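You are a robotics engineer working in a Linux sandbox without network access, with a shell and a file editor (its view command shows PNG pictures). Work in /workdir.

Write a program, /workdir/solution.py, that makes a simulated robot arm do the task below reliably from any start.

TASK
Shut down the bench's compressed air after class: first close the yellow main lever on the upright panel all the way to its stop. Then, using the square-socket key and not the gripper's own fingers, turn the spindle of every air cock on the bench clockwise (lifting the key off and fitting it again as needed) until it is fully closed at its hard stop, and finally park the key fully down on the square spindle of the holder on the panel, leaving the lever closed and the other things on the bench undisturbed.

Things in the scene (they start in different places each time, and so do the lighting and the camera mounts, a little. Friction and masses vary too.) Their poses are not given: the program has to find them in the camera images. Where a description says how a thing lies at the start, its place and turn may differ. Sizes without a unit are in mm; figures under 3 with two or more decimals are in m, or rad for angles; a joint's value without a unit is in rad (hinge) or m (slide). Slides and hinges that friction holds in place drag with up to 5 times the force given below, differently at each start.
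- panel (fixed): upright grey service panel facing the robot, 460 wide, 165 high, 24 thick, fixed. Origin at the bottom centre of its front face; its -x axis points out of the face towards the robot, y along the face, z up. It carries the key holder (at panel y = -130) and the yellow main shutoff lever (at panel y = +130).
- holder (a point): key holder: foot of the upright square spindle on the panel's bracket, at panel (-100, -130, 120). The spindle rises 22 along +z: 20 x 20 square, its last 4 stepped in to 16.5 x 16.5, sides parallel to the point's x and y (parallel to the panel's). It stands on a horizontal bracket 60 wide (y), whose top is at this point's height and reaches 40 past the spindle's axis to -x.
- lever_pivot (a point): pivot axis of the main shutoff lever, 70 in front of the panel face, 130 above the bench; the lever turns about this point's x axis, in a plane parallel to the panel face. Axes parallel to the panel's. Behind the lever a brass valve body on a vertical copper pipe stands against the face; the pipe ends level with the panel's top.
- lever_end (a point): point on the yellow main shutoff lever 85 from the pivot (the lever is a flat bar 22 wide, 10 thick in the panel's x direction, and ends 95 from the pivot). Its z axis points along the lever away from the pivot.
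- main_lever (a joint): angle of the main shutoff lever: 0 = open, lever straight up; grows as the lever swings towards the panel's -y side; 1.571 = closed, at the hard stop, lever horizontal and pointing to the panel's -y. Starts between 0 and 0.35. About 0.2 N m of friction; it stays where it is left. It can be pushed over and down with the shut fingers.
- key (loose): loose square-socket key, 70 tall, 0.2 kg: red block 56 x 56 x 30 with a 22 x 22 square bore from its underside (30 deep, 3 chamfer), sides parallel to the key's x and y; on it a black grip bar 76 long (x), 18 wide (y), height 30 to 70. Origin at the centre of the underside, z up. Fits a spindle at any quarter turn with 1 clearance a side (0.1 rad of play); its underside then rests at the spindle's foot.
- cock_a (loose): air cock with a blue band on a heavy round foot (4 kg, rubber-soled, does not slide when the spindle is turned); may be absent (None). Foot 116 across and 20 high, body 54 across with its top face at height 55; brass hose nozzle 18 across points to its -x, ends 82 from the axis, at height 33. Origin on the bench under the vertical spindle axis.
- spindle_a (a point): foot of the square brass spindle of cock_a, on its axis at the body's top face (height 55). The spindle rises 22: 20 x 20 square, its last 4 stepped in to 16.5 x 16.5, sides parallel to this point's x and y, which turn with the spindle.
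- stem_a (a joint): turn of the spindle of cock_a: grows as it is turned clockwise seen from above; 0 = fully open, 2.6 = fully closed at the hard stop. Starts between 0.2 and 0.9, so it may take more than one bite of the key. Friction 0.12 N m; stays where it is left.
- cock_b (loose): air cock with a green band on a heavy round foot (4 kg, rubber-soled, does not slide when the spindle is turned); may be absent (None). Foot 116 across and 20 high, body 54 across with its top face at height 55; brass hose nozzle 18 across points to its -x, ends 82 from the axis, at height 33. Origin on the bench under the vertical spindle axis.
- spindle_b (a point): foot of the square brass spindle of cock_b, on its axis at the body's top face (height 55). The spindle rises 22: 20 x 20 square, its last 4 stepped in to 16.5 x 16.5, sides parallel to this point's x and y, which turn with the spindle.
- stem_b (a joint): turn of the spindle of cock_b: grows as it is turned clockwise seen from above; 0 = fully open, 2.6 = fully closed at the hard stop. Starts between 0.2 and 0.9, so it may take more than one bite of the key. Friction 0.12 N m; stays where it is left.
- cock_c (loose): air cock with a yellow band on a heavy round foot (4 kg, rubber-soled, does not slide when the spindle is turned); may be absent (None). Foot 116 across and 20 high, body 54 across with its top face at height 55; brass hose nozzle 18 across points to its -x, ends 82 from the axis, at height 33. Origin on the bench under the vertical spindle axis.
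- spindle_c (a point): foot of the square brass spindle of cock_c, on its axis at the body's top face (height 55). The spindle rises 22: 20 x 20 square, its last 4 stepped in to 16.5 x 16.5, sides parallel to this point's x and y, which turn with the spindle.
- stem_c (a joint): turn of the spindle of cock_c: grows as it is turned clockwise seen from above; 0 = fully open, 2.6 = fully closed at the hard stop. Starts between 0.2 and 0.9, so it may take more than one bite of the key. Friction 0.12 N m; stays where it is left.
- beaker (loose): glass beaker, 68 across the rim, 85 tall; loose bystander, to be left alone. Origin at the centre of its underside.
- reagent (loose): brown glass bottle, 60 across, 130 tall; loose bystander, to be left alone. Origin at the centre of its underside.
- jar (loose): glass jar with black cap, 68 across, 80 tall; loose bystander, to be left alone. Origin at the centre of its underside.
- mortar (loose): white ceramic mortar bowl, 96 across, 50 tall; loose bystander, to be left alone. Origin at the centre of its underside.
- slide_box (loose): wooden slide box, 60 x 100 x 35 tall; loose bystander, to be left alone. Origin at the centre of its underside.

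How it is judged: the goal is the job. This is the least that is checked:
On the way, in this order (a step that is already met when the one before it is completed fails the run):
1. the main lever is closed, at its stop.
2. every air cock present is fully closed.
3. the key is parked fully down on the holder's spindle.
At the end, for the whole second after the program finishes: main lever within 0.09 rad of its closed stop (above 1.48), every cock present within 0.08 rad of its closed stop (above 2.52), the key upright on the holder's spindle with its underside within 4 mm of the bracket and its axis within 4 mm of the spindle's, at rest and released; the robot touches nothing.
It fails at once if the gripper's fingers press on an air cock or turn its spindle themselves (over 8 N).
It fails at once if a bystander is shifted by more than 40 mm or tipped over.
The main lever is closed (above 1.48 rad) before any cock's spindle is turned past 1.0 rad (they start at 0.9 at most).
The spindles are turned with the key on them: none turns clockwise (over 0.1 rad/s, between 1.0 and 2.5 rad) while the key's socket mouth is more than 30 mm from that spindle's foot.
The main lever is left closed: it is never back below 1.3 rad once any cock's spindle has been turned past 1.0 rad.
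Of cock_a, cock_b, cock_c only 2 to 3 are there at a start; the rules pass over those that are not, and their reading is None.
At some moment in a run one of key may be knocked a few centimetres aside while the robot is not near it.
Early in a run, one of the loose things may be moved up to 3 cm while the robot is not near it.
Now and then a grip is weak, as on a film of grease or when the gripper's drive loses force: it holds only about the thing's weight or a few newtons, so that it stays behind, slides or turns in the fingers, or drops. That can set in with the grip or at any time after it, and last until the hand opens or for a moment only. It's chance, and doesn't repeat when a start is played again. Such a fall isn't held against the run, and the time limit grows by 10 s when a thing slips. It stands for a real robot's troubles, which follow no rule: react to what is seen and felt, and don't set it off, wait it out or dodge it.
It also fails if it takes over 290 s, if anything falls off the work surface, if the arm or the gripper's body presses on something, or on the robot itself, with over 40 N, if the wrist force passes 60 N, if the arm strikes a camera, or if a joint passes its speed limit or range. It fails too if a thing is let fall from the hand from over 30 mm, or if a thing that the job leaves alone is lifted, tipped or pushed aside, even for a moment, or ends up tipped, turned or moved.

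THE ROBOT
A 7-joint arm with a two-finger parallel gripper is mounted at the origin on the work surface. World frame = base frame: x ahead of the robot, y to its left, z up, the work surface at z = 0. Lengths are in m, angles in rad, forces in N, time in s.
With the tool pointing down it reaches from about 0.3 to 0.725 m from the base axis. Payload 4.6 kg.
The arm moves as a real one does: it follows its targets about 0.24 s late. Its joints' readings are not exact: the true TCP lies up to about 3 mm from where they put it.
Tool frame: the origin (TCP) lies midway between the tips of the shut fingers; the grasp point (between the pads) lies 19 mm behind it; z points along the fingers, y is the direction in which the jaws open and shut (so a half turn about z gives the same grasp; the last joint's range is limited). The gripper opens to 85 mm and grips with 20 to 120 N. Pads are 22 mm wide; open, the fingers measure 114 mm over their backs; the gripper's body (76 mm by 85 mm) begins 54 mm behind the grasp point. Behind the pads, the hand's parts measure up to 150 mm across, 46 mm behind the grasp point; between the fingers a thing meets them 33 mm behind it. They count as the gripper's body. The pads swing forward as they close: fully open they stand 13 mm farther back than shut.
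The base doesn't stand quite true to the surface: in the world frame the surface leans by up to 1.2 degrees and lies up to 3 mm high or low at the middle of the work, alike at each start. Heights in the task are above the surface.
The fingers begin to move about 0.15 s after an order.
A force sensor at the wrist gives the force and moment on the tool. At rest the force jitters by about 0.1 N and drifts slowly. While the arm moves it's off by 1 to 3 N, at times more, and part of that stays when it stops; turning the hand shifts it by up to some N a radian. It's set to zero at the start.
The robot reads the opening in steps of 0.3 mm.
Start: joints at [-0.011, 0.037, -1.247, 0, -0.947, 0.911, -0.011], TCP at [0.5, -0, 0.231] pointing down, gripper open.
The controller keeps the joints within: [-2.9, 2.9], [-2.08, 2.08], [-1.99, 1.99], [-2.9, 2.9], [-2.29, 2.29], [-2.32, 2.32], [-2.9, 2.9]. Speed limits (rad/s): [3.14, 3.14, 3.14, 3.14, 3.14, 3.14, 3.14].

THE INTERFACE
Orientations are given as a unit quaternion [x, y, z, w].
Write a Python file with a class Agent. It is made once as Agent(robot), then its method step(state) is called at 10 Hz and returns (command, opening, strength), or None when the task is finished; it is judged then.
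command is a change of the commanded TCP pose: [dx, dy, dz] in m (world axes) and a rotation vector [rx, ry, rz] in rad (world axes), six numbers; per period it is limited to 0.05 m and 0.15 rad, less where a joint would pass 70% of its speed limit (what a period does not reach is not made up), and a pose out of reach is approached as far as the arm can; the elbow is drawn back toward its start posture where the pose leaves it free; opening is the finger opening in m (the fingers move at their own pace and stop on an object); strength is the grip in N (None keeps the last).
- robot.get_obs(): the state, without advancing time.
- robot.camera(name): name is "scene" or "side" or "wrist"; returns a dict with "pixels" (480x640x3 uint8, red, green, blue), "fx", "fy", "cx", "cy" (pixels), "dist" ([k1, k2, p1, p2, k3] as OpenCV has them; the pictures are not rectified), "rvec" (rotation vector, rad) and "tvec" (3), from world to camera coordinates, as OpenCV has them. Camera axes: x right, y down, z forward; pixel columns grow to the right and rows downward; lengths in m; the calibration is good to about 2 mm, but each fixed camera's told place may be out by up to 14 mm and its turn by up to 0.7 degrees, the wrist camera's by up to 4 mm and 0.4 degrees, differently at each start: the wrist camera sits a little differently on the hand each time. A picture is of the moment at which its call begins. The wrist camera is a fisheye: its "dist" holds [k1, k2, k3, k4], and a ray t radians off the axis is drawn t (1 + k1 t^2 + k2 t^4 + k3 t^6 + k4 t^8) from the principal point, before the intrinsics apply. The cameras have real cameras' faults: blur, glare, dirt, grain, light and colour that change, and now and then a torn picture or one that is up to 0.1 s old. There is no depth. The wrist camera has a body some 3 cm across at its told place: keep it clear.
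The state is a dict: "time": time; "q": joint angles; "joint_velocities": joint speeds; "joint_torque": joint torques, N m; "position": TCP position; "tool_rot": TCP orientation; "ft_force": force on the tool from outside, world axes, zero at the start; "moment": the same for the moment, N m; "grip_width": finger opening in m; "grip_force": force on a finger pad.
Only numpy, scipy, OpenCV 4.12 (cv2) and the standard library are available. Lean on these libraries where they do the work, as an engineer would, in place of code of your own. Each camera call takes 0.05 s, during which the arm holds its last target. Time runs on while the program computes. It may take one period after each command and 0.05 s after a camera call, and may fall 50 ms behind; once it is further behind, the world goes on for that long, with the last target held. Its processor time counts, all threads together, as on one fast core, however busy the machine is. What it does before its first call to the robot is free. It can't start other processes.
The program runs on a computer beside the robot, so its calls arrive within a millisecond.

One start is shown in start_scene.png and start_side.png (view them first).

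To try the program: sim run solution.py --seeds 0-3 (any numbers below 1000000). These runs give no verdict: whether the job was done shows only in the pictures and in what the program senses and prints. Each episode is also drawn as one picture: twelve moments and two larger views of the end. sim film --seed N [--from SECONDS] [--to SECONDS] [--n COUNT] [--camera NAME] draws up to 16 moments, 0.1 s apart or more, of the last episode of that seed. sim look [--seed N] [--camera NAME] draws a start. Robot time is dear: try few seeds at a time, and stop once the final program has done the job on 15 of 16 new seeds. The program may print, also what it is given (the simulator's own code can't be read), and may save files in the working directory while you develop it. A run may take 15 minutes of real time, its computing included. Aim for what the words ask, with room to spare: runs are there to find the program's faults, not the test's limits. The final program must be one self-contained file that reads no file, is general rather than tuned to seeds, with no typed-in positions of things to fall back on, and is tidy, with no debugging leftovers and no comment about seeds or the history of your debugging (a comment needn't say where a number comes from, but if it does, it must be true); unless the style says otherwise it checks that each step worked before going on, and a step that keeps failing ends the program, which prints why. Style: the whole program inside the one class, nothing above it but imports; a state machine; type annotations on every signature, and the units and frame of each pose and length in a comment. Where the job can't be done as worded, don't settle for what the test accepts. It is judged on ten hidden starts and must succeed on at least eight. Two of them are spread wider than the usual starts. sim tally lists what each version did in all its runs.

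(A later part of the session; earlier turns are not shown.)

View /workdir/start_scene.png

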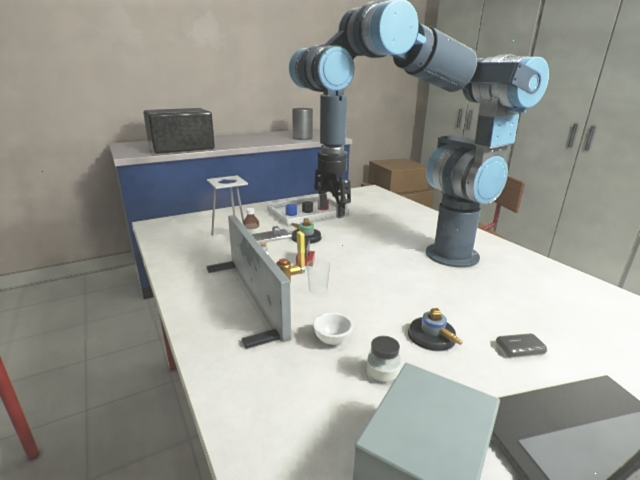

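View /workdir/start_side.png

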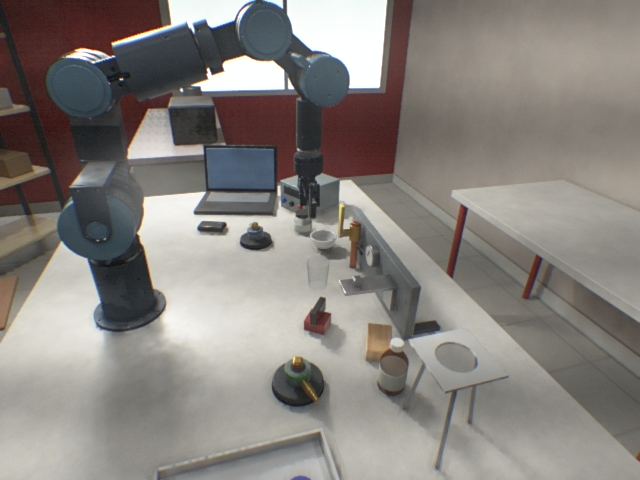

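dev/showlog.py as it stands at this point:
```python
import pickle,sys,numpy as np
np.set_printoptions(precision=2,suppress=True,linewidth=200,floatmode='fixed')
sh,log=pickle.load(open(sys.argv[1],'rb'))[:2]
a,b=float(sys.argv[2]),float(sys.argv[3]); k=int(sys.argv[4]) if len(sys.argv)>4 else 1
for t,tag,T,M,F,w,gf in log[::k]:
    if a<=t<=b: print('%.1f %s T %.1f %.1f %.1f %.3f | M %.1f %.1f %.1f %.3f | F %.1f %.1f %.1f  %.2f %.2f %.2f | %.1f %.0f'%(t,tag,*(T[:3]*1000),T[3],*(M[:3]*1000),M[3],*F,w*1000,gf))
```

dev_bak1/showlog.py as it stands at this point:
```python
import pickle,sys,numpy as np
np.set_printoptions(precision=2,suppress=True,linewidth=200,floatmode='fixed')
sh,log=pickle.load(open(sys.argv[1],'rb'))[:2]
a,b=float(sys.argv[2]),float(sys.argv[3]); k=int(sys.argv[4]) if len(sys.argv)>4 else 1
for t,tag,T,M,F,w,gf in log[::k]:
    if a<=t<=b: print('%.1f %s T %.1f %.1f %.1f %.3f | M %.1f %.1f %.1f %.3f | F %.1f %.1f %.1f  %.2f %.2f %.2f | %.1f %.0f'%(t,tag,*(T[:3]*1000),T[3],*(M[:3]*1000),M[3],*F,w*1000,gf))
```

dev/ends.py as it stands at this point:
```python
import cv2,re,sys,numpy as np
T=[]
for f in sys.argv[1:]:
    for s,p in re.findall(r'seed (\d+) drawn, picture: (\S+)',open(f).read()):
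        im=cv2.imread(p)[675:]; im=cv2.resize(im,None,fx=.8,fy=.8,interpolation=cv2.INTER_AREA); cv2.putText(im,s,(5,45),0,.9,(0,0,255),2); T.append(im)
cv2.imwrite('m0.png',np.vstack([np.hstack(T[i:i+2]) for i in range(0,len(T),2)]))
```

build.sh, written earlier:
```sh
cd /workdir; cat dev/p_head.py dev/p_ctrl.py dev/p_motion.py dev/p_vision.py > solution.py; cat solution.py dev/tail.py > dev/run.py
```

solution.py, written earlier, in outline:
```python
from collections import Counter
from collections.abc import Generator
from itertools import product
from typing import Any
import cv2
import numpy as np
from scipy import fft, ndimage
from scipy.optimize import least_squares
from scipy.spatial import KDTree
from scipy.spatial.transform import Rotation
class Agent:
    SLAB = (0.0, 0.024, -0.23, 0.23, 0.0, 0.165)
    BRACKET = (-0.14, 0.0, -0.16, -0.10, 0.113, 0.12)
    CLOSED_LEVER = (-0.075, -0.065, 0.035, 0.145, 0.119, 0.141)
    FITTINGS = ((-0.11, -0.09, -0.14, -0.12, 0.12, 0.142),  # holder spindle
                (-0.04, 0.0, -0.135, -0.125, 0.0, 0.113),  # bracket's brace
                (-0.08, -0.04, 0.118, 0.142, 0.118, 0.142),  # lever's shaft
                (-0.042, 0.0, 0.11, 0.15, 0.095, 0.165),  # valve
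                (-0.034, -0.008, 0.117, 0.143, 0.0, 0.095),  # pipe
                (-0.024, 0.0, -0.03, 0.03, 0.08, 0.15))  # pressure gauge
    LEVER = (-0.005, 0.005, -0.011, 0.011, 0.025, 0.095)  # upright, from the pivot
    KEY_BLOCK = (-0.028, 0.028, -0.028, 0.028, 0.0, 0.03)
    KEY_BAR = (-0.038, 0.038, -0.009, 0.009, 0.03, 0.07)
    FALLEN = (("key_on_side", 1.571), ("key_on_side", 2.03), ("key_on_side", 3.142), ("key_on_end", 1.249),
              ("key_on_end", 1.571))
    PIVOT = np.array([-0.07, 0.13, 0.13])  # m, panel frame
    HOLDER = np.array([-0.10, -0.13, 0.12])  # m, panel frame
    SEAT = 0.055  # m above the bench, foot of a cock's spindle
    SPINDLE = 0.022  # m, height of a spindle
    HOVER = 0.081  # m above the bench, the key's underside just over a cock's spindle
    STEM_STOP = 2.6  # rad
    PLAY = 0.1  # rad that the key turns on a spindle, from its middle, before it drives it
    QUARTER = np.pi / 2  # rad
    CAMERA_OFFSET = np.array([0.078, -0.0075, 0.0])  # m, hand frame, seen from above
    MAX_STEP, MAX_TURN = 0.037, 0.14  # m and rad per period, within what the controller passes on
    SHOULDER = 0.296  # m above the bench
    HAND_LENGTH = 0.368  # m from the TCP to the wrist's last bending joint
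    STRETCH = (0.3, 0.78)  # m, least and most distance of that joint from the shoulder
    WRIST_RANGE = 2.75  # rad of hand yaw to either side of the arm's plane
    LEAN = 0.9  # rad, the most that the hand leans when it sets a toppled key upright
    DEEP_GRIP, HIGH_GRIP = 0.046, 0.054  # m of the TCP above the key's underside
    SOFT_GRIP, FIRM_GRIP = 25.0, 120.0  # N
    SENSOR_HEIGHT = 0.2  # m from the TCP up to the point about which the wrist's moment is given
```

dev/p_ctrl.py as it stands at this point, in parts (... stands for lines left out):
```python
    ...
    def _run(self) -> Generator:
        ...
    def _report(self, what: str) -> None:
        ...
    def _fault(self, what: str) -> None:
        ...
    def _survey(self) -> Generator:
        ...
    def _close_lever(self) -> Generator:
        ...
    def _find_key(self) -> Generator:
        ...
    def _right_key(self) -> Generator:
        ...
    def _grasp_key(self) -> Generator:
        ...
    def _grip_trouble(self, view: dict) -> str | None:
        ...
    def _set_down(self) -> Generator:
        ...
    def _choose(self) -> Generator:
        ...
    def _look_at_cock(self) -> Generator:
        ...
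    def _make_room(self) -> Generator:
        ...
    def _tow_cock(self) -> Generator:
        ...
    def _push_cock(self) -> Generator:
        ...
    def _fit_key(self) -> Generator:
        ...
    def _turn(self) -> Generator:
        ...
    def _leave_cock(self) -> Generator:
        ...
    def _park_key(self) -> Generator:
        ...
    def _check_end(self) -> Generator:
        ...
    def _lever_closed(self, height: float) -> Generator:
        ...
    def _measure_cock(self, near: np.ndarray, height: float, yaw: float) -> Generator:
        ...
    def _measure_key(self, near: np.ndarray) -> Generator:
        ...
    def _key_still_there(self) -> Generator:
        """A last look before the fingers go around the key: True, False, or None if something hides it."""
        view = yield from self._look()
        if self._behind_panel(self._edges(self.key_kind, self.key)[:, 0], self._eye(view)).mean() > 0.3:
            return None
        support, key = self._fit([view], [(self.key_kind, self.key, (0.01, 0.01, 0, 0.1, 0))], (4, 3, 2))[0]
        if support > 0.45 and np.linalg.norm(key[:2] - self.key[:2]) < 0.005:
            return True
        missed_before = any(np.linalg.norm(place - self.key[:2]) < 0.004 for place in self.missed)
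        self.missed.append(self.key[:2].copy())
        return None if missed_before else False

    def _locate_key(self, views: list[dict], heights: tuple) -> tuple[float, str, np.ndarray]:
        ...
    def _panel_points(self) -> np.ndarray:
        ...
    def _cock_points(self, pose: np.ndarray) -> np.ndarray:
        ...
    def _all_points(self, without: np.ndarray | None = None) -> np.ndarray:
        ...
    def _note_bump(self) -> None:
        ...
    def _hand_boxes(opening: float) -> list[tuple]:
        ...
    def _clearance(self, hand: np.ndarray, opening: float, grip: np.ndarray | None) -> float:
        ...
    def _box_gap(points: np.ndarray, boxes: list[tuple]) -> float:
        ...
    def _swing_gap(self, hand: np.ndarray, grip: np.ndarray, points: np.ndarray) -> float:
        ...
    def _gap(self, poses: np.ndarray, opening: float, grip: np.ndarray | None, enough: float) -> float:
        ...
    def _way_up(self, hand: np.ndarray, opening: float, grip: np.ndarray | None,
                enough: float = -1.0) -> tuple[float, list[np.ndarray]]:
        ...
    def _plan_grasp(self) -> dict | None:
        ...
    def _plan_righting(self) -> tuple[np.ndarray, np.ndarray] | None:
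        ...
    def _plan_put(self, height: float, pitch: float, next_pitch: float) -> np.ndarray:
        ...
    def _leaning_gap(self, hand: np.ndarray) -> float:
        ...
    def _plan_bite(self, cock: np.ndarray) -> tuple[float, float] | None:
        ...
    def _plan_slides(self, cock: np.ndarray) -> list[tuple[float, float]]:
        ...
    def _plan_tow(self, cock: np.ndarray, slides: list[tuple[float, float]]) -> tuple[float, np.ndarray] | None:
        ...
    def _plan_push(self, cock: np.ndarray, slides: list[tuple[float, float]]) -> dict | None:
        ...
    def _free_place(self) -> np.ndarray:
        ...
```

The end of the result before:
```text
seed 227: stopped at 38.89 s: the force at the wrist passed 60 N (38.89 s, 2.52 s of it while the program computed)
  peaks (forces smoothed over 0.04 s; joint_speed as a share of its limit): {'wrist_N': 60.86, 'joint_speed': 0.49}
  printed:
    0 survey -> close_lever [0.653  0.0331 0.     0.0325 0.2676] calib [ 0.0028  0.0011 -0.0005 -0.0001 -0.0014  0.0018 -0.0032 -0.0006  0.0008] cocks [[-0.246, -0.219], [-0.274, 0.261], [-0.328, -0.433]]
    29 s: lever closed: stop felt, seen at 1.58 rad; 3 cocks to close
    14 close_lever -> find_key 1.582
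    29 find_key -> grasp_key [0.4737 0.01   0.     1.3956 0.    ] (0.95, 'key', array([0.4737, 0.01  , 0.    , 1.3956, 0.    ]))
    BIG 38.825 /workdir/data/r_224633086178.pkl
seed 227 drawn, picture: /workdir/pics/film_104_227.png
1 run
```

```bash
cd /workdir && export OMP_NUM_THREADS=1 OPENBLAS_NUM_THREADS=1; cat dev/shots.py; python3 dev/showlog.py data/r_224633086178.pkl 33 39 2; cat > dev/t30.py <<'E'
import pickle,sys,numpy as np,cv2
sys.path.insert(0,'.')
from solution import Agent
np.set_printoptions(precision=4,suppress=True,linewidth=200)
shots,log=pickle.load(open('data/r_224633086178.pkl','rb'))
a=Agent(None); ims=[]
for s in shots[-3:]:
    a.calib=s['calib']; a.panel=s['panel']; v=a._make_view(s,s['pixels'])
    key=np.array([0.4737,0.01,0,1.3956,0])
    r=a._fit([v],[('key',key,(0.01,0.01,0,0.1,0))],(4,3,2))[0]
    print(s['obs']['time'],s['tag'],s['hand'],r)
    im=cv2.resize(s['pixels'][:,:,::-1].copy(),None,fx=2,fy=2)
    for p in a._project(v,a._edges('key',key)[:,0]): cv2.circle(im,tuple((p*2+.5).round().astype(int)),1,(0,255,0),-1)
    ims.append(im[100:700,340:940])
cv2.imwrite('m0.png',np.hstack(ims))
E
python3 dev/t30.py
```

View /workdir/m0.png

```text
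import pickle,numpy as np,cv2,sys
ims=[]
for spec in sys.argv[1:]:
    f,a,b=spec.split(':'); sh,_=pickle.load(open(f,'rb'))[:2]
    for s in sh:
        if float(a)<=s['obs']['time']<=float(b):
            p=s['pixels'][100:310,200:440,::-1].astype(float); p=np.clip(p*200/np.percentile(p,85),0,255).astype(np.uint8)
            im=cv2.resize(p,None,fx=2,fy=2,interpolation=cv2.INTER_CUBIC); cv2.putText(im,'%s %.0f %s'%(f[-7:-4],s['obs']['time'],s['tag']),(3,15),0,.55,(0,0,255),2); ims.append(im)
ims+=[ims[0]*0]*(-len(ims)%4)
cv2.imwrite('m0.png',np.vstack([np.hstack(ims[i:i+4]) for i in range(0,len(ims),4)]))
33.1 grasp_key T 396.7 13.9 225.0 0.066 | M 395.3 14.0 215.3 0.032 | F 0.4 -0.1 0.2  -0.00 0.01 -0.02 | 33.9 0
33.3 grasp_key T 402.3 13.6 225.0 0.163 | M 395.7 14.0 223.2 0.046 | F -0.1 0.5 0.1  0.01 0.01 0.01 | 33.9 0
33.5 grasp_key T 411.1 13.2 225.0 0.313 | M 398.5 14.1 224.5 0.106 | F 0.1 0.6 0.6  -0.01 0.00 0.01 | 33.9 0
33.7 grasp_key T 422.1 12.6 225.0 0.503 | M 405.1 13.9 224.8 0.222 | F -0.5 0.8 0.2  0.00 0.01 0.03 | 33.9 0
33.9 grasp_key T 434.2 12.0 225.0 0.714 | M 414.6 13.5 224.8 0.385 | F -0.2 -0.1 0.6  -0.00 0.00 -0.01 | 33.9 0
34.1 grasp_key T 446.4 11.4 225.0 0.925 | M 425.9 12.9 224.9 0.580 | F 0.0 0.2 0.5  0.02 -0.01 -0.00 | 33.9 0
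34.3 grasp_key T 457.4 10.8 225.0 1.115 | M 437.9 12.3 224.9 0.788 | F -1.1 -0.1 -0.0  -0.01 0.00 0.02 | 33.9 0
34.5 grasp_key T 466.2 10.4 225.0 1.265 | M 449.6 11.7 224.8 0.990 | F -0.2 0.3 -0.3  0.00 -0.01 0.01 | 33.9 0
34.7 grasp_key T 471.8 10.1 225.0 1.362 | M 459.7 11.2 224.8 1.164 | F -1.1 0.0 -0.4  0.01 0.00 0.03 | 33.9 0
34.9 grasp_key T 473.7 10.0 225.0 1.396 | M 467.3 10.8 224.8 1.294 | F -2.0 -0.3 0.2  0.01 -0.00 0.04 | 33.9 0
35.1 grasp_key T 473.7 10.0 225.0 1.396 | M 471.6 10.6 224.7 1.368 | F -1.1 -0.1 -0.1  0.01 -0.01 0.03 | 33.9 0
35.3 grasp_key T 473.7 10.0 225.0 1.396 | M 473.2 10.3 224.9 1.391 | F -1.2 0.3 0.0  -0.01 -0.02 0.05 | 33.9 0
35.5 grasp_key T 473.7 10.0 225.0 1.396 | M 473.6 10.1 225.0 1.395 | F -1.2 0.0 -0.4  -0.02 -0.03 0.03 | 33.9 0
35.7 grasp_key T 473.7 10.0 219.3 1.396 | M 473.7 10.1 225.0 1.395 | F -1.1 0.1 -0.4  -0.01 -0.03 0.04 | 33.9 0
35.9 grasp_key T 473.7 10.0 203.2 1.396 | M 473.8 10.0 223.3 1.395 | F -0.6 0.3 0.0  0.00 -0.01 0.03 | 33.9 0
36.1 grasp_key T 473.7 10.0 179.0 1.396 | M 473.8 10.0 212.7 1.395 | F -1.2 0.5 -0.2  0.00 0.00 0.03 | 33.9 0
36.3 grasp_key T 473.7 10.0 150.5 1.396 | M 473.9 10.0 193.7 1.395 | F -0.6 0.1 0.4  0.00 0.02 0.05 | 33.9 0
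36.5 grasp_key T 473.7 10.0 122.0 1.396 | M 474.1 10.1 168.7 1.395 | F -1.2 -0.3 0.6  0.01 0.01 0.04 | 33.9 0
36.7 grasp_key T 473.7 10.0 97.8 1.396 | M 474.1 10.1 140.3 1.395 | F -1.2 0.2 -0.8  -0.01 -0.00 0.03 | 33.9 0
36.9 grasp_key T 473.7 10.0 81.7 1.396 | M 474.0 10.1 113.7 1.395 | F -0.2 0.2 0.0  0.01 0.01 0.03 | 33.9 0
37.1 grasp_key T 473.7 10.0 76.0 1.396 | M 473.9 10.1 92.7 1.395 | F -1.0 -0.1 0.0  0.00 -0.02 0.03 | 33.9 0
37.3 grasp_key T 473.7 10.0 76.0 1.396 | M 473.8 10.1 80.6 1.395 | F -1.1 0.3 -0.4  -0.01 0.01 0.03 | 33.9 0
37.5 grasp_key T 473.7 10.0 76.0 1.396 | M 473.8 10.1 77.0 1.395 | F -1.2 0.3 -0.1  -0.02 -0.01 0.03 | 33.9 0
37.7 grasp_key T 473.7 10.0 76.0 1.396 | M 473.8 10.1 76.2 1.395 | F -1.1 0.2 -0.2  0.00 -0.03 0.03 | 33.9 0
37.9 grasp_key T 473.7 10.0 75.5 1.396 | M 473.8 10.1 76.1 1.395 | F -0.9 0.2 -0.3  -0.01 -0.02 0.03 | 33.9 0
38.2 grasp_key T 473.7 10.0 71.6 1.396 | M 473.9 10.1 75.8 1.395 | F -0.8 0.0 -0.3  -0.00 -0.01 0.01 | 33.9 0
38.4 grasp_key T 473.7 10.0 64.9 1.396 | M 473.6 10.1 73.9 1.395 | F -1.0 0.2 0.1  -0.00 0.00 0.02 | 33.9 0
38.6 grasp_key T 473.7 10.0 57.1 1.396 | M 473.7 10.1 68.9 1.395 | F -1.1 0.9 -0.1  -0.01 -0.01 0.02 | 33.9 0
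38.8 grasp_key T 473.7 10.0 74.0 1.396 | M 473.9 10.0 62.8 1.395 | F -8.1 0.3 44.6  0.19 2.60 0.05 | 33.9 22
30.7417 find_key [ 0.315   0.0114  0.19    0.0324 -0.0002 -0.0001] (np.float64(0.8755370865405445), array([0.4735, 0.0104, 0.    , 1.3993, 0.    ]))
32.1917 find_key [ 0.3947  0.0138  0.19    0.0323 -0.0002 -0.0002] (np.float64(0.9458357536629455), array([0.4737, 0.01  , 0.    , 1.3958, 0.    ]))
37.875 grasp_key [ 0.4738  0.0101  0.0761  1.3954 -0.0002 -0.0003] (np.float64(0.5363893919284382), array([0.4753, 0.0095, 0.    , 1.4982, 0.    ]))
```

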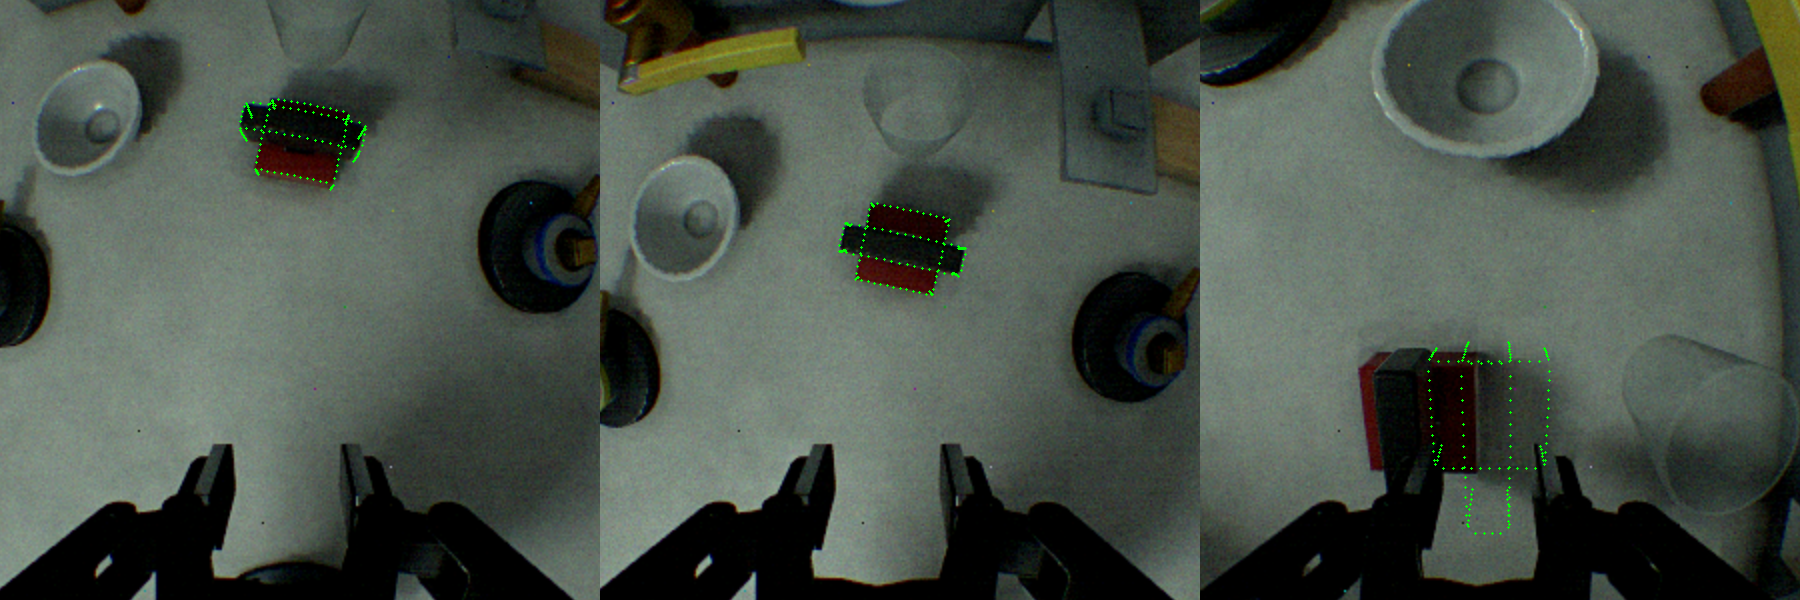

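```bash
cd /workdir && export OMP_NUM_THREADS=1 OPENBLAS_NUM_THREADS=1; ls data/r_*.pkl | wc -l; nproc; cat > dev/t31.py <<'E'
import pickle,sys,numpy as np,cv2,glob,os
sys.path.insert(0,'.')
from solution import Agent
np.set_printoptions(precision=3,suppress=True,linewidth=200)
a=Agent(None); out=[]
for f in sorted(glob.glob('data/r_*.pkl'),key=os.path.getmtime)[::-1][:110]:
    try: shots,log=pickle.load(open(f,'rb'))[:2]
    except Exception as e: continue
    for i,s in enumerate(shots):
        if i>2 and s.get('tag')=='grasp_key' and shots[i-1]['tag']=='find_key' and s['obs']['grip_width']>0.026 and s.get('panel') is not None:
            a.calib=s['calib']; a.panel=s['panel']
            vs=[a._make_view(t,t['pixels']) for t in shots[i-2:i]]
            sup,kind,key=a._locate_key(vs,(0.,))
            if sup>0.55 and kind=='key' and np.linalg.norm(key[:2]-s['hand'][:2])<0.06: out.append((f,s,key))
pickle.dump(out,open('data/lastlooks.pkl','wb')); print(len(out))
E
time python3 dev/t31.py
```

```text
53
1
96

real	0m21.116s
user	0m20.639s
sys	0m0.428s
```

```bash
cd /workdir && export OMP_NUM_THREADS=1 OPENBLAS_NUM_THREADS=1; cat > dev/t32.py <<'E'
import pickle,sys,numpy as np,cv2,glob,os
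sys.path.insert(0,'.')
from solution import Agent
np.set_printoptions(precision=3,suppress=True,linewidth=200)
a=Agent(None); rng=np.random.default_rng(0); T=[];F=[]
def feats(v,key):
    sup,k=a._fit([v],[('key',key,(0.01,0.01,0,0.1,0))],(4,3,2))[0]
    # red on the two strips of the block's top
    strips=np.array([[[x,sg*y,0.03] for x in np.arange(-0.02,0.025,0.005) for y in (0.018,0.021,0.024)] for sg in (1,-1)])
    red=a._colour([v],'red',a._place(key,strips))
    return sup,np.linalg.norm(k[:2]-key[:2]),abs(k[3]-key[3]),red.min(),red.max()
for f,s,key in pickle.load(open('data/lastlooks.pkl','rb')):
    a.calib=s['calib']; a.panel=s['panel']; v=a._make_view(s,s['pixels'])
    hid=a._behind_panel(a._edges('key',key)[:,0],a._eye(v)).mean()
    r=feats(v,key); T.append((*r,hid)); 
    if r[0]<0.75 or r[3]<0.4 or r[1]>0.003: print(f[-8:],round(s['obs']['time']),np.array(T[-1]),s['hand'][4].round(2))
    if r[0]>0.6 and hid<.3:
        for _ in range(12):
            d=rng.uniform(0.012,0.045); h=rng.uniform(0,6.28)
            F.append(feats(v,key+[d*np.cos(h),d*np.sin(h),0,rng.normal()*0.1,0]))
T=np.array(T);F=np.array(F); np.savez('data/tf.npz',T=T,F=F)
print(np.percentile(T,[0,5,10,50,90,95,100],axis=0))
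G=F[(F[:,0]>0.45)&(F[:,1]<0.005)]; print(len(F),len(G)); print(G)
E
time python3 dev/t32.py
```

```text
6178.pkl 38 [0.541 0.002 0.104 0.034 0.769 0.   ] -0.0
3180.pkl 80 [0.7   0.001 0.005 0.875 0.875 0.   ] -0.0
9127.pkl 65 [0.77  0.003 0.04  0.    0.4   0.   ] -0.8
9369.pkl 38 [0.164 0.006 0.072 0.    0.    0.   ] 0.0
9369.pkl 68 [0.612 0.001 0.002 0.672 0.882 0.   ] -0.2
9532.pkl 38 [0.14  0.006 0.082 0.    0.    0.   ] 0.0
9532.pkl 68 [0.377 0.002 0.035 0.26  0.498 0.   ] -0.0
9532.pkl 86 [0.375 0.    0.034 0.259 0.495 0.   ] -0.0
9532.pkl 105 [0.359 0.002 0.032 0.259 0.502 0.   ] -0.0
9532.pkl 123 [0.34  0.001 0.036 0.256 0.499 0.   ] -0.0
1794.pkl 38 [0.139 0.006 0.075 0.    0.016 0.   ] 0.0
0918.pkl 45 [0.341 0.003 0.116 0.    0.245 0.312] -0.78
4369.pkl 43 [0.715 0.001 0.001 0.26  0.667 0.536] -0.4
4369.pkl 75 [0.717 0.001 0.    0.446 0.857 0.   ] -0.0
6830.pkl 41 [0.19  0.002 0.011 0.    0.16  0.   ] -0.2
6830.pkl 80 [0.746 0.001 0.026 0.857 0.857 0.   ] -0.0
0933.pkl 36 [0.724 0.001 0.013 0.847 0.874 0.   ] -0.0
6912.pkl 45 [0.    0.    0.    0.    0.    0.804] -0.2
6912.pkl 99 [0.713 0.001 0.004 0.452 0.857 0.   ] -0.0
6644.pkl 43 [0.674 0.    0.027 0.857 0.857 0.   ] -0.0
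6644.pkl 68 [0.671 0.001 0.021 0.857 0.857 0.   ] -0.0
7873.pkl 39 [0.182 0.002 0.032 0.    0.006 0.   ] -0.0
7873.pkl 148 [0.714 0.001 0.009 0.857 0.857 0.   ] -0.0
7873.pkl 163 [0.745 0.001 0.014 0.857 0.857 0.   ] -0.0
7238.pkl 45 [0.    0.    0.    0.    0.    0.804] -0.2
7238.pkl 97 [0.731 0.001 0.006 0.449 0.857 0.   ] -0.0
8239.pkl 38 [0.196 0.001 0.037 0.    0.008 0.   ] -0.0
3537.pkl 39 [0.62  0.001 0.026 0.857 0.857 0.   ] -0.0
3537.pkl 140 [0.701 0.001 0.024 0.857 0.857 0.   ] -0.0
1482.pkl 40 [0.722 0.001 0.01  0.251 0.9   0.   ] -0.0
4927.pkl 38 [0.179 0.001 0.028 0.    0.007 0.   ] -0.0
3256.pkl 42 [0.    0.    0.    0.    0.    0.812] -0.2
3256.pkl 56 [0.    0.    0.    0.    0.    0.804] -0.2
3256.pkl 71 [0.    0.    0.    0.    0.    0.804] -0.2
3256.pkl 86 [0.    0.    0.    0.    0.    0.804] -0.2
3975.pkl 40 [0.657 0.001 0.    0.872 0.875 0.   ] -0.0
4759.pkl 41 [0.78  0.003 0.001 0.875 0.875 0.   ] -0.0
0322.pkl 41 [0.817 0.003 0.001 0.875 0.875 0.   ] -0.0
0050.pkl 40 [0.655 0.001 0.008 0.872 0.875 0.   ] -0.0
5044.pkl 93 [0.689 0.001 0.014 0.778 0.875 0.   ] -0.0
5044.pkl 190 [0.749 0.    0.006 0.709 0.875 0.   ] -0.0
5045.pkl 41 [0.785 0.003 0.    0.875 0.875 0.   ] -0.0
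5045.pkl 124 [0.737 0.001 0.006 0.643 0.875 0.   ] -0.0
5045.pkl 140 [0.739 0.    0.013 0.63  0.875 0.   ] -0.0
5156.pkl 42 [0.75  0.001 0.    0.857 0.857 0.   ] -0.0
5154.pkl 43 [0.058 0.002 0.029 0.    0.    0.   ] -0.2
[[0.    0.    0.    0.    0.    0.   ]
 [0.    0.    0.    0.    0.    0.   ]
 [0.172 0.    0.    0.    0.006 0.   ]
 [0.761 0.001 0.008 0.827 0.857 0.   ]
 [0.854 0.002 0.033 0.875 0.875 0.348]
 [0.884 0.003 0.048 0.875 0.879 0.804]
 [0.921 0.006 0.116 0.9   0.9   0.812]]
864 57
[[0.515 0.002 0.052 0.73  0.751]
 [0.468 0.004 0.081 0.001 0.022]
 [0.493 0.004 0.03  0.616 0.64 ]
 [0.457 0.001 0.106 0.    0.017]
 [0.467 0.002 0.026 0.8   0.8  ]
 [0.477 0.004 0.079 0.015 0.07 ]
 [0.481 0.002 0.075 0.    0.014]
 [0.658 0.003 0.026 0.796 0.816]
 [0.504 0.002 0.104 0.    0.005]
 [0.553 0.003 0.065 0.    0.571]
 [0.46  0.003 0.034 0.427 0.5  ]
 [0.461 0.003 0.038 0.619 0.738]
 [0.456 0.    0.04  0.    0.01 ]
 [0.468 0.002 0.139 0.519 0.72 ]
 [0.477 0.002 0.114 0.    0.029]
 [0.561 0.004 0.026 0.653 0.749]
 [0.536 0.002 0.048 0.701 0.702]
 [0.621 0.003 0.005 0.711 0.714]
 [0.484 0.003 0.037 0.    0.   ]
 [0.465 0.003 0.104 0.011 0.015]
 [0.518 0.004 0.16  0.585 0.794]
 [0.499 0.002 0.065 0.416 0.744]
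 [0.454 0.003 0.016 0.    0.007]
 [0.57  0.005 0.006 0.723 0.753]
 [0.458 0.001 0.008 0.001 0.018]
 [0.451 0.005 0.109 0.403 0.667]
 [0.524 0.002 0.089 0.    0.   ]
 [0.552 0.004 0.038 0.814 0.881]
 [0.547 0.003 0.012 0.001 0.001]
 [0.458 0.001 0.064 0.    0.001]
 [0.455 0.002 0.068 0.    0.029]
 [0.609 0.003 0.063 0.852 0.86 ]
 [0.576 0.005 0.027 0.551 0.75 ]
 [0.498 0.003 0.033 0.    0.   ]
 [0.616 0.003 0.082 0.823 0.872]
 [0.458 0.004 0.072 0.    0.005]
 [0.503 0.003 0.022 0.    0.   ]
 [0.462 0.003 0.012 0.    0.   ]
 [0.452 0.003 0.054 0.03  0.039]
 [0.547 0.004 0.017 0.    0.   ]
 [0.548 0.004 0.007 0.    0.   ]
 [0.538 0.004 0.051 0.    0.   ]
 [0.528 0.003 0.02  0.565 0.632]
 [0.491 0.002 0.151 0.    0.001]
 [0.491 0.002 0.086 0.643 0.742]
 [0.524 0.003 0.161 0.679 0.844]
 [0.459 0.003 0.027 0.    0.   ]
 [0.466 0.001 0.033 0.012 0.039]
 [0.462 0.003 0.04  0.    0.   ]
 [0.47  0.002 0.163 0.    0.005]
 [0.47  0.003 0.052 0.    0.005]
 [0.509 0.004 0.017 0.    0.   ]
 [0.495 0.004 0.047 0.417 0.574]
 [0.56  0.003 0.03  0.586 0.8  ]
 [0.487 0.003 0.07  0.5   0.583]
 [0.537 0.002 0.029 0.742 0.8  ]
 [0.464 0.002 0.039 0.    0.004]]

real	0m10.595s
user	0m10.437s
sys	0m0.156s
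```

```bash
cd /workdir && export OMP_NUM_THREADS=1 OPENBLAS_NUM_THREADS=1; cat > dev/t33.py <<'E'
import pickle,sys,numpy as np
sys.path.insert(0,'.')
from solution import Agent
np.set_printoptions(precision=3,suppress=True,linewidth=200)
a=Agent(None); rng=np.random.default_rng(1); F=[]; T=[]
def feats(v,key):
    sup,k=a._fit([v],[('key',key,(0.01,0.01,0,0.1,0))],(4,3,2))[0]
    strips=np.array([[[x,sg*y,0.03] for x in np.arange(-0.02,0.025,0.005) for y in (0.018,0.021,0.024)] for sg in (1,-1)])
    red=a._colour([v],'red',a._place(key,strips))
    return sup,np.linalg.norm(k[:2]-key[:2]),red.min()
for f,s,key in pickle.load(open('data/lastlooks.pkl','rb')):
    a.calib=s['calib']; a.panel=s['panel']; v=a._make_view(s,s['pixels'])
    r=feats(v,key)
    if r[0]>0.6:
        g=a._search_key([v],0.0); T.append(np.linalg.norm(g[:2]-key[:2]))
        for _ in range(60):
            d=rng.uniform(0.012,0.05); h=rng.uniform(0,6.28)
            k=key+[d*np.cos(h),d*np.sin(h),0,rng.normal()*0.05,0]
            F.append((*feats(v,k),d*np.cos(h-key[3]),d*np.sin(h-key[3]),np.linalg.norm(g[:2]-k[:2])))
F=np.array(F); G=F[(F[:,0]>0.58)&(F[:,1]<0.005)]; print(len(F),len(G)); print(G); print(np.sort(T))
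E
time python3 dev/t33.py
```

```text
4560 40
[[ 0.699  0.003  0.     0.022 -0.004  0.023]
 [ 0.618  0.003  0.     0.033  0.002  0.033]
 [ 0.607  0.004  0.854  0.012  0.003  0.005]
 [ 0.635  0.003  0.865  0.013 -0.001  0.005]
 [ 0.699  0.003  0.    -0.026  0.011  0.056]
 [ 0.599  0.003  0.    -0.03   0.     0.031]
 [ 0.612  0.002  0.    -0.019  0.016  0.028]
 [ 0.657  0.003  0.805 -0.014 -0.     0.001]
 [ 0.596  0.003  0.75   0.019  0.001  0.031]
 [ 0.617  0.003  0.826 -0.014 -0.001  0.002]
 [ 0.587  0.001  0.804  0.016 -0.     0.006]
 [ 0.582  0.005  0.777 -0.015  0.002  0.025]
 [ 0.604  0.002  0.821  0.014  0.002  0.004]
 [ 0.581  0.003  0.    -0.037  0.016  0.049]
 [ 0.612  0.004  0.786  0.012  0.003  0.003]
 [ 0.615  0.002  0.738 -0.018  0.002  0.008]
 [ 0.651  0.001  0.     0.049 -0.006  0.06 ]
 [ 0.815  0.005  0.284  0.018 -0.004  0.261]
 [ 0.612  0.001  0.64  -0.024  0.     0.025]
 [ 0.581  0.003  0.231 -0.023 -0.004  0.024]
 [ 0.63   0.003  0.    -0.029  0.016  0.035]
 [ 0.631  0.004  0.305 -0.013 -0.004  0.015]
 [ 0.743  0.001  0.     0.047  0.01   0.059]
 [ 0.629  0.003  0.    -0.037  0.016  0.05 ]
 [ 0.629  0.005  0.811 -0.014  0.004  0.006]
 [ 0.612  0.003  0.862 -0.013  0.001  0.005]
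 [ 0.646  0.003  0.852  0.013 -0.001  0.003]
 [ 0.61   0.004  0.    -0.008 -0.02   0.027]
 [ 0.623  0.004  0.75   0.02  -0.     0.023]
 [ 0.631  0.003  0.736  0.016 -0.004  0.006]
 [ 0.66   0.002  0.739  0.016 -0.001  0.006]
 [ 0.627  0.001  0.    -0.039  0.016  0.048]
 [ 0.592  0.003  0.    -0.04   0.019  0.054]
 [ 0.645  0.002  0.    -0.045  0.014  0.055]
 [ 0.613  0.004  0.538 -0.016  0.004  0.009]
 [ 0.609  0.004  0.    -0.037  0.017  0.05 ]
 [ 0.59   0.003  0.    -0.031 -0.018  0.044]
 [ 0.644  0.002  0.732 -0.012  0.002  0.004]
 [ 0.613  0.005  0.61  -0.015 -0.004  0.014]
 [ 0.586  0.003  0.     0.049 -0.002  0.059]]
[0.001 0.001 0.002 0.002 0.002 0.002 0.003 0.003 0.003 0.004 0.004 0.004 0.004 0.004 0.006 0.006 0.006 0.006 0.006 0.006 0.007 0.007 0.007 0.007 0.007 0.007 0.008 0.008 0.008 0.008 0.008 0.008 0.008
 0.008 0.008 0.008 0.008 0.009 0.009 0.009 0.009 0.009 0.009 0.009 0.009 0.009 0.009 0.009 0.009 0.01  0.01  0.01  0.01  0.01  0.01  0.01  0.01  0.01  0.01  0.01  0.01  0.01  0.011 0.011 0.011 0.011
 0.012 0.012 0.012 0.013 0.013 0.013 0.013 0.013 0.029 0.256]

real	0m53.984s
user	0m53.609s
sys	0m0.356s
```

```bash
cd /workdir && python3 - <<'E'
p='dev/p_ctrl.py'; s=open(p).read()
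old='''        if support > 0.45 and np.linalg.norm(key[:2] - self.key[:2]) < 0.005:
            return True
'''
new='''        seen = support > 0.45
        if self.key_kind == "key":  # its parallel edges can pass for each other, so the red beside the bar must show
            strip = np.array([[x, y, 0.03] for x in np.arange(-0.02, 0.025, 0.005) for y in (0.018, 0.021, 0.024)])
            sides = self._place(self.key, np.array([strip, strip * [1, -1, 1]]))
            seen = support > 0.58 and self._colour([view], "red", sides).min() > 0.2
        if seen and np.linalg.norm(key[:2] - self.key[:2]) < 0.005:
            return True
'''
assert old in s; open(p,'w').write(s.replace(old,new))
E
sh dev/build.sh; awk 'length>120' dev/p_*.py; cat dev/run.py dev/stoptail.py > dev/stop.py && sim run dev/stop.py --seeds 227 2>&1 | tail -30; sed -n 250,400p dev/p_ctrl.py
```

```bash
cd /workdir && python3 dev/ends.py o220.txt
```

View /workdir/m0.png

```text
seed 227: ran (81.72 s, 2.97 s of it while the program computed)
  peaks (forces smoothed over 0.04 s; joint_speed as a share of its limit): {'wrist_N': 17.51, 'joint_speed': 0.49}
  printed:
    0 survey -> close_lever [0.653  0.0331 0.     0.0325 0.2676] calib [ 0.0028  0.0011 -0.0005 -0.0001 -0.0014  0.0018 -0.0032 -0.0006  0.0008] cocks [[-0.246, -0.219], [-0.274, 0.261], [-0.328, -0.433]]
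    29 s: lever closed: stop felt, seen at 1.58 rad; 3 cocks to close
    14 close_lever -> find_key 1.583
    29 find_key -> grasp_key [0.4737 0.01   0.     1.3991 0.    ] (0.94, 'key', array([0.4737, 0.01  , 0.    , 1.3991, 0.    ]))
    bump None
    40 s: the key has moved
    32 grasp_key -> find_key [0. 0. 0.] [0. 0. 0. 0.]
    40 find_key -> grasp_key [0.4392 0.0141 0.     1.4011 0.    ] (0.89, 'key', array([0.4392, 0.0141, 0.    , 1.4011, 0.    ]))
    46 grasp_key -> choose [ 0.     0.    -0.046] [-0.0026 -0.0001 -0.0498  0.0149]
    58 look_at_cock -> fit_key [ 0.4146 -0.1932  0.      2.56    0.7532] sup 0.94 stops 0 bite [ 0.236  -2.0108] held (0.84, array([-0.9, -0.2,  1.6, 26.2]))
    60 fit_key -> turn at 0.055 off [ 0.3 -0.1  0.  -0.1  0. ]
    71 turn -> look_at_cock peakM 0.58
    80 s: cock closed: stop felt 1 time(s), stem seen at 2.63 rad
    79 look_at_cock -> choose [ 0.4143 -0.1932  0.      2.58    2.6262] sup 0.87 stops 1 bite [ 0.236  -2.0108] held (0.85, array([ 0.4, -0. ,  1. , -1.6]))
    /workdir/data/r_224803486611.pkl
seed 227 drawn, picture: /workdir/pics/film_105_227.png
1 run
            in_sight, before = self._held_key((yield from self._look()))
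            for period, pose in enumerate(np.linspace(start, end, round(length / 0.0015)), 1):
                if np.linalg.norm(self._force()) > 38.0 or not self._holding():
                    break
                if in_sight > 0.5 and period % 7 == 0:
                    support, seen = self._held_key((yield from self._look()))
                    if support < 0.3 or abs(seen[3] - before[3]) > 0.12:
                        break
                self.target = pose
                yield
            yield from self._wait(4)
            heading = (end - start) / length
            self.cock["pose"][:2] += heading[:2] * max((self._measured() - start) @ heading - 0.005, 0.0)
            yield from self._move(self.target - 0.013 * heading, 0.02)
        yield from self._follow(self._way_up(self.target.copy(), 0.018, self.grip)[1], 0.06)
        return "look_at_cock"

    def _fit_key(self) -> Generator:
        """Bring the key over the spindle and work it down to the spindle's foot."""
        hover = self._hand_at(self.cock["pose"], self.HOVER, self.bite[0])
        way = self._way_up(hover, 0.018, self.grip)[1][::-1]
        yield from self._travel(way[0], self.CARRY)
        self.key[2] = self.SEAT
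        near = hover + [0, 0, 0.012, 0, 0, 0]
        steps = ([near], [hover]) if np.allclose(way[1], hover) else ([], way[1:])
        if (yield from self._follow(steps[0], 0.1)) and (yield from self._follow(steps[1], 0.025)):
            if (yield from self._slide_on(self.SEAT)):
                return "turn" if self.tow is None else "tow_cock"
        yield from self._leave_cock()
        self._fault("the key did not go onto the spindle")
        return "set_down" if self.faults["the key did not go onto the spindle"] == 2 else "look_at_cock"

    def _turn(self) -> Generator:
        """Turn clockwise until the hard stop is felt or the bite ends, then take the key off."""
        cock, start = self.cock, self._measured()[3]
        stop_yaw = start - (self.STEM_STOP - cock["pose"][4]) - self.PLAY
        self.target[2] = self._measured()[2] + 0.0015
        yield from self._wait(3)
        drag, stopped, rest = [], False, 0
        while rest < 5 and self._holding() and np.linalg.norm(self._force()) < 25.0:
            fast = self.target[3] > stop_yaw + 0.14
            limit = 0.72
            if len(drag) > 4:  # a spindle may rattle in the socket, so the limit allows for the drag's spread
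                limit = np.median(drag[-12:]) + max(0.15, 2.5 * np.std(drag[-14:-2])) + 0.15 * fast
            if self._torque() > limit:
                stopped = True
                break
            if start - self._measured()[3] > 2.5 * self.PLAY:
                drag.append(self._torque())
            self.target[3] = max(self.target[3] - (0.06 if fast else 0.012), self.bite[1], stop_yaw - 0.2)
            self.target[2] += np.clip(self._force()[2] * 1e-5, -0.0001, 0.0002) * (abs(self._force()[2]) > 3.0)
            self._comply()
            rest += self.target[3] <= max(self.bite[1], stop_yaw - 0.2)
            yield
        end = self._measured()[3]
        cock["bites"] += 1
        cock["stops"] += stopped and abs(end - stop_yaw) < 0.3
        cock["pose"][4] = min(cock["pose"][4] + max(start - end - self.PLAY, 0.0), self.STEM_STOP)
        self.target[3] = end + self.PLAY + max(self._torque(), 0.0) * 0.05
        for _ in range(7):
            self._comply()
            yield
        if not self._holding():
            self._fault("the grip gave way while turning")
            yield from self._release()
            yield from self._move(self._lifted(self.LOW), 0.05)
            return "find_key"
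        if cock["bites"] > 3:
            self._fault("a cock takes more bites than it should")
        yield from self._leave_cock()
        return "look_at_cock"

    def _leave_cock(self) -> Generator:
        """Draw the key off the spindle and up, around whatever stands close."""
        yield from self._draw_off(self.HOVER - self.grip[2])
        way = self._way_up(self.target.copy(), 0.018, self.grip)[1]
        yield from self._follow(way[:-1], 0.025)
        yield from self._move(way[-1], 0.12, settle=False)

    def _park_key(self) -> Generator:
        """Measure the holder, work the key down onto its spindle, and let go."""
        holder = np.r_[self._place(self.panel, self.HOLDER), self.panel[3], 0.0]
        yaw = holder[3] + self.QUARTER * np.clip(round((self.target[3] - holder[3]) / self.QUARTER), -1, 1)
        view = yield from self._look_from_above(holder, self.CARRY, yaw)
        trouble = self._grip_trouble(view)
        if trouble:
            return trouble
        support, seen = self._fit([view], [("holder", holder, (0.002, 0.002, 0, 0.004, 0))], (3, 2, 2))[0]
        holder = seen if support > 0.4 else holder
        hover = self._hand_at(holder, holder[2] + self.SPINDLE + 0.006, yaw)
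        yield from self._travel(hover, self.CARRY)
        self.key[2] = holder[2]
        if (yield from self._move(hover, 0.03)) and (yield from self._slide_on(holder[2])):
            self.target[2] = self._measured()[2] + 0.0003
            yield from self._wait(3)
            yield from self._release()
            self.key = np.r_[holder[:3], yaw, 0.0]
            yield from self._move(self._lifted(self.CARRY), 0.06)
            return "check_end"
        yield from self._draw_off(hover[2])
        self._fault("the key did not go onto the holder")
        return "set_down" if self.faults["the key did not go onto the holder"] == 2 else "park_key"

    def _check_end(self) -> Generator:
        """See that the key sits on the holder and the lever is closed; say so if a cock was left open."""
        support, _, key = yield from self._measure_key(self.key)
        if support < 0.5 or np.linalg.norm(key[:3] - self.key[:3]) > 0.006:
            self._fault("the key is not seen sitting on the holder")
            return "find_key"
        if not (yield from self._lever_closed(self.HIGH if self.lever_in_doubt else self.CARRY)):
            self._fault("the lever was knocked off its stop")
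            return "close_lever"
        self._report(f"key parked: seen {np.linalg.norm(key[:3] - self.key[:3]) * 1000:.1f} mm from the holder's foot; "
                     f"lever seen at {self.panel[4]:.2f} rad")
        for cock in self.cocks:
            if cock["status"] != "closed":
                raise RuntimeError(f"the cock at {cock['pose'][:2].round(3)} m is still open: it stands "
                                   "so close to the panel's fittings that the key cannot turn it")
        return "done"

    # ------------------------------------------------------------------ measuring

    def _lever_closed(self, height: float) -> Generator:
        """Measure the lever from above with the TCP at height (m, bench frame); gives whether it is closed."""
        front = self._place(self.panel, self.PIVOT + [-0.06, -0.05, 0.0])
        view = yield from self._look_from_above(front, height, self.panel[3])
        self.panel[4] = self._lever_angle([view], self.panel)
        self.panel[4] = self._fit([view], [("panel", self.panel, (0, 0, 0, 0, 0.1))], (3, 2))[0][1][4]
        self.lever_in_doubt = False
        return self.panel[4] > self.lever_least

    def _measure_cock(self, near: np.ndarray, height: float, yaw: float) -> Generator:
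        """Look at a cock from above (TCP height in m, yaw in rad); gives support, its pose, and the view."""
        for _ in range(2):
            view = yield from self._look_from_above(near, height, yaw)
            support, pose = self._fit([view], [("cock", near, (0.01, 0.01, 0, 0, 0))], (4, 3, 2, 2))[0]
            if support > 0.65:
                break
            others = [cock["pose"] for cock in self.cocks if cock is not self.cock]
            moved = [found for _, found in self._search_cocks([view]) if np.linalg.norm(found[:2] - near[:2]) < 0.12
                     and all(np.linalg.norm(found[:2] - other[:2]) > 0.08 for other in others)]
            if not moved:
                break
            near = np.r_[moved[0][:2], near[2:]]
        if not self._behind_panel(self._place(pose, np.array([[-0.055, 0.0, 0.034]])), self._eye(view))[0]:
            pose[3] = self._nozzle_yaw([view], pose)
        pose[4] += self._wrap(pose[3] - self._spindle_yaw(view, pose) - pose[4], self.QUARTER)
        support, pose = self._fit([view], [("cock", pose, (0.002, 0.002, 0, 0, 0))], (2, 1.5))[0]
        return support, pose, view

    def _measure_key(self, near: np.ndarray) -> Generator:
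```

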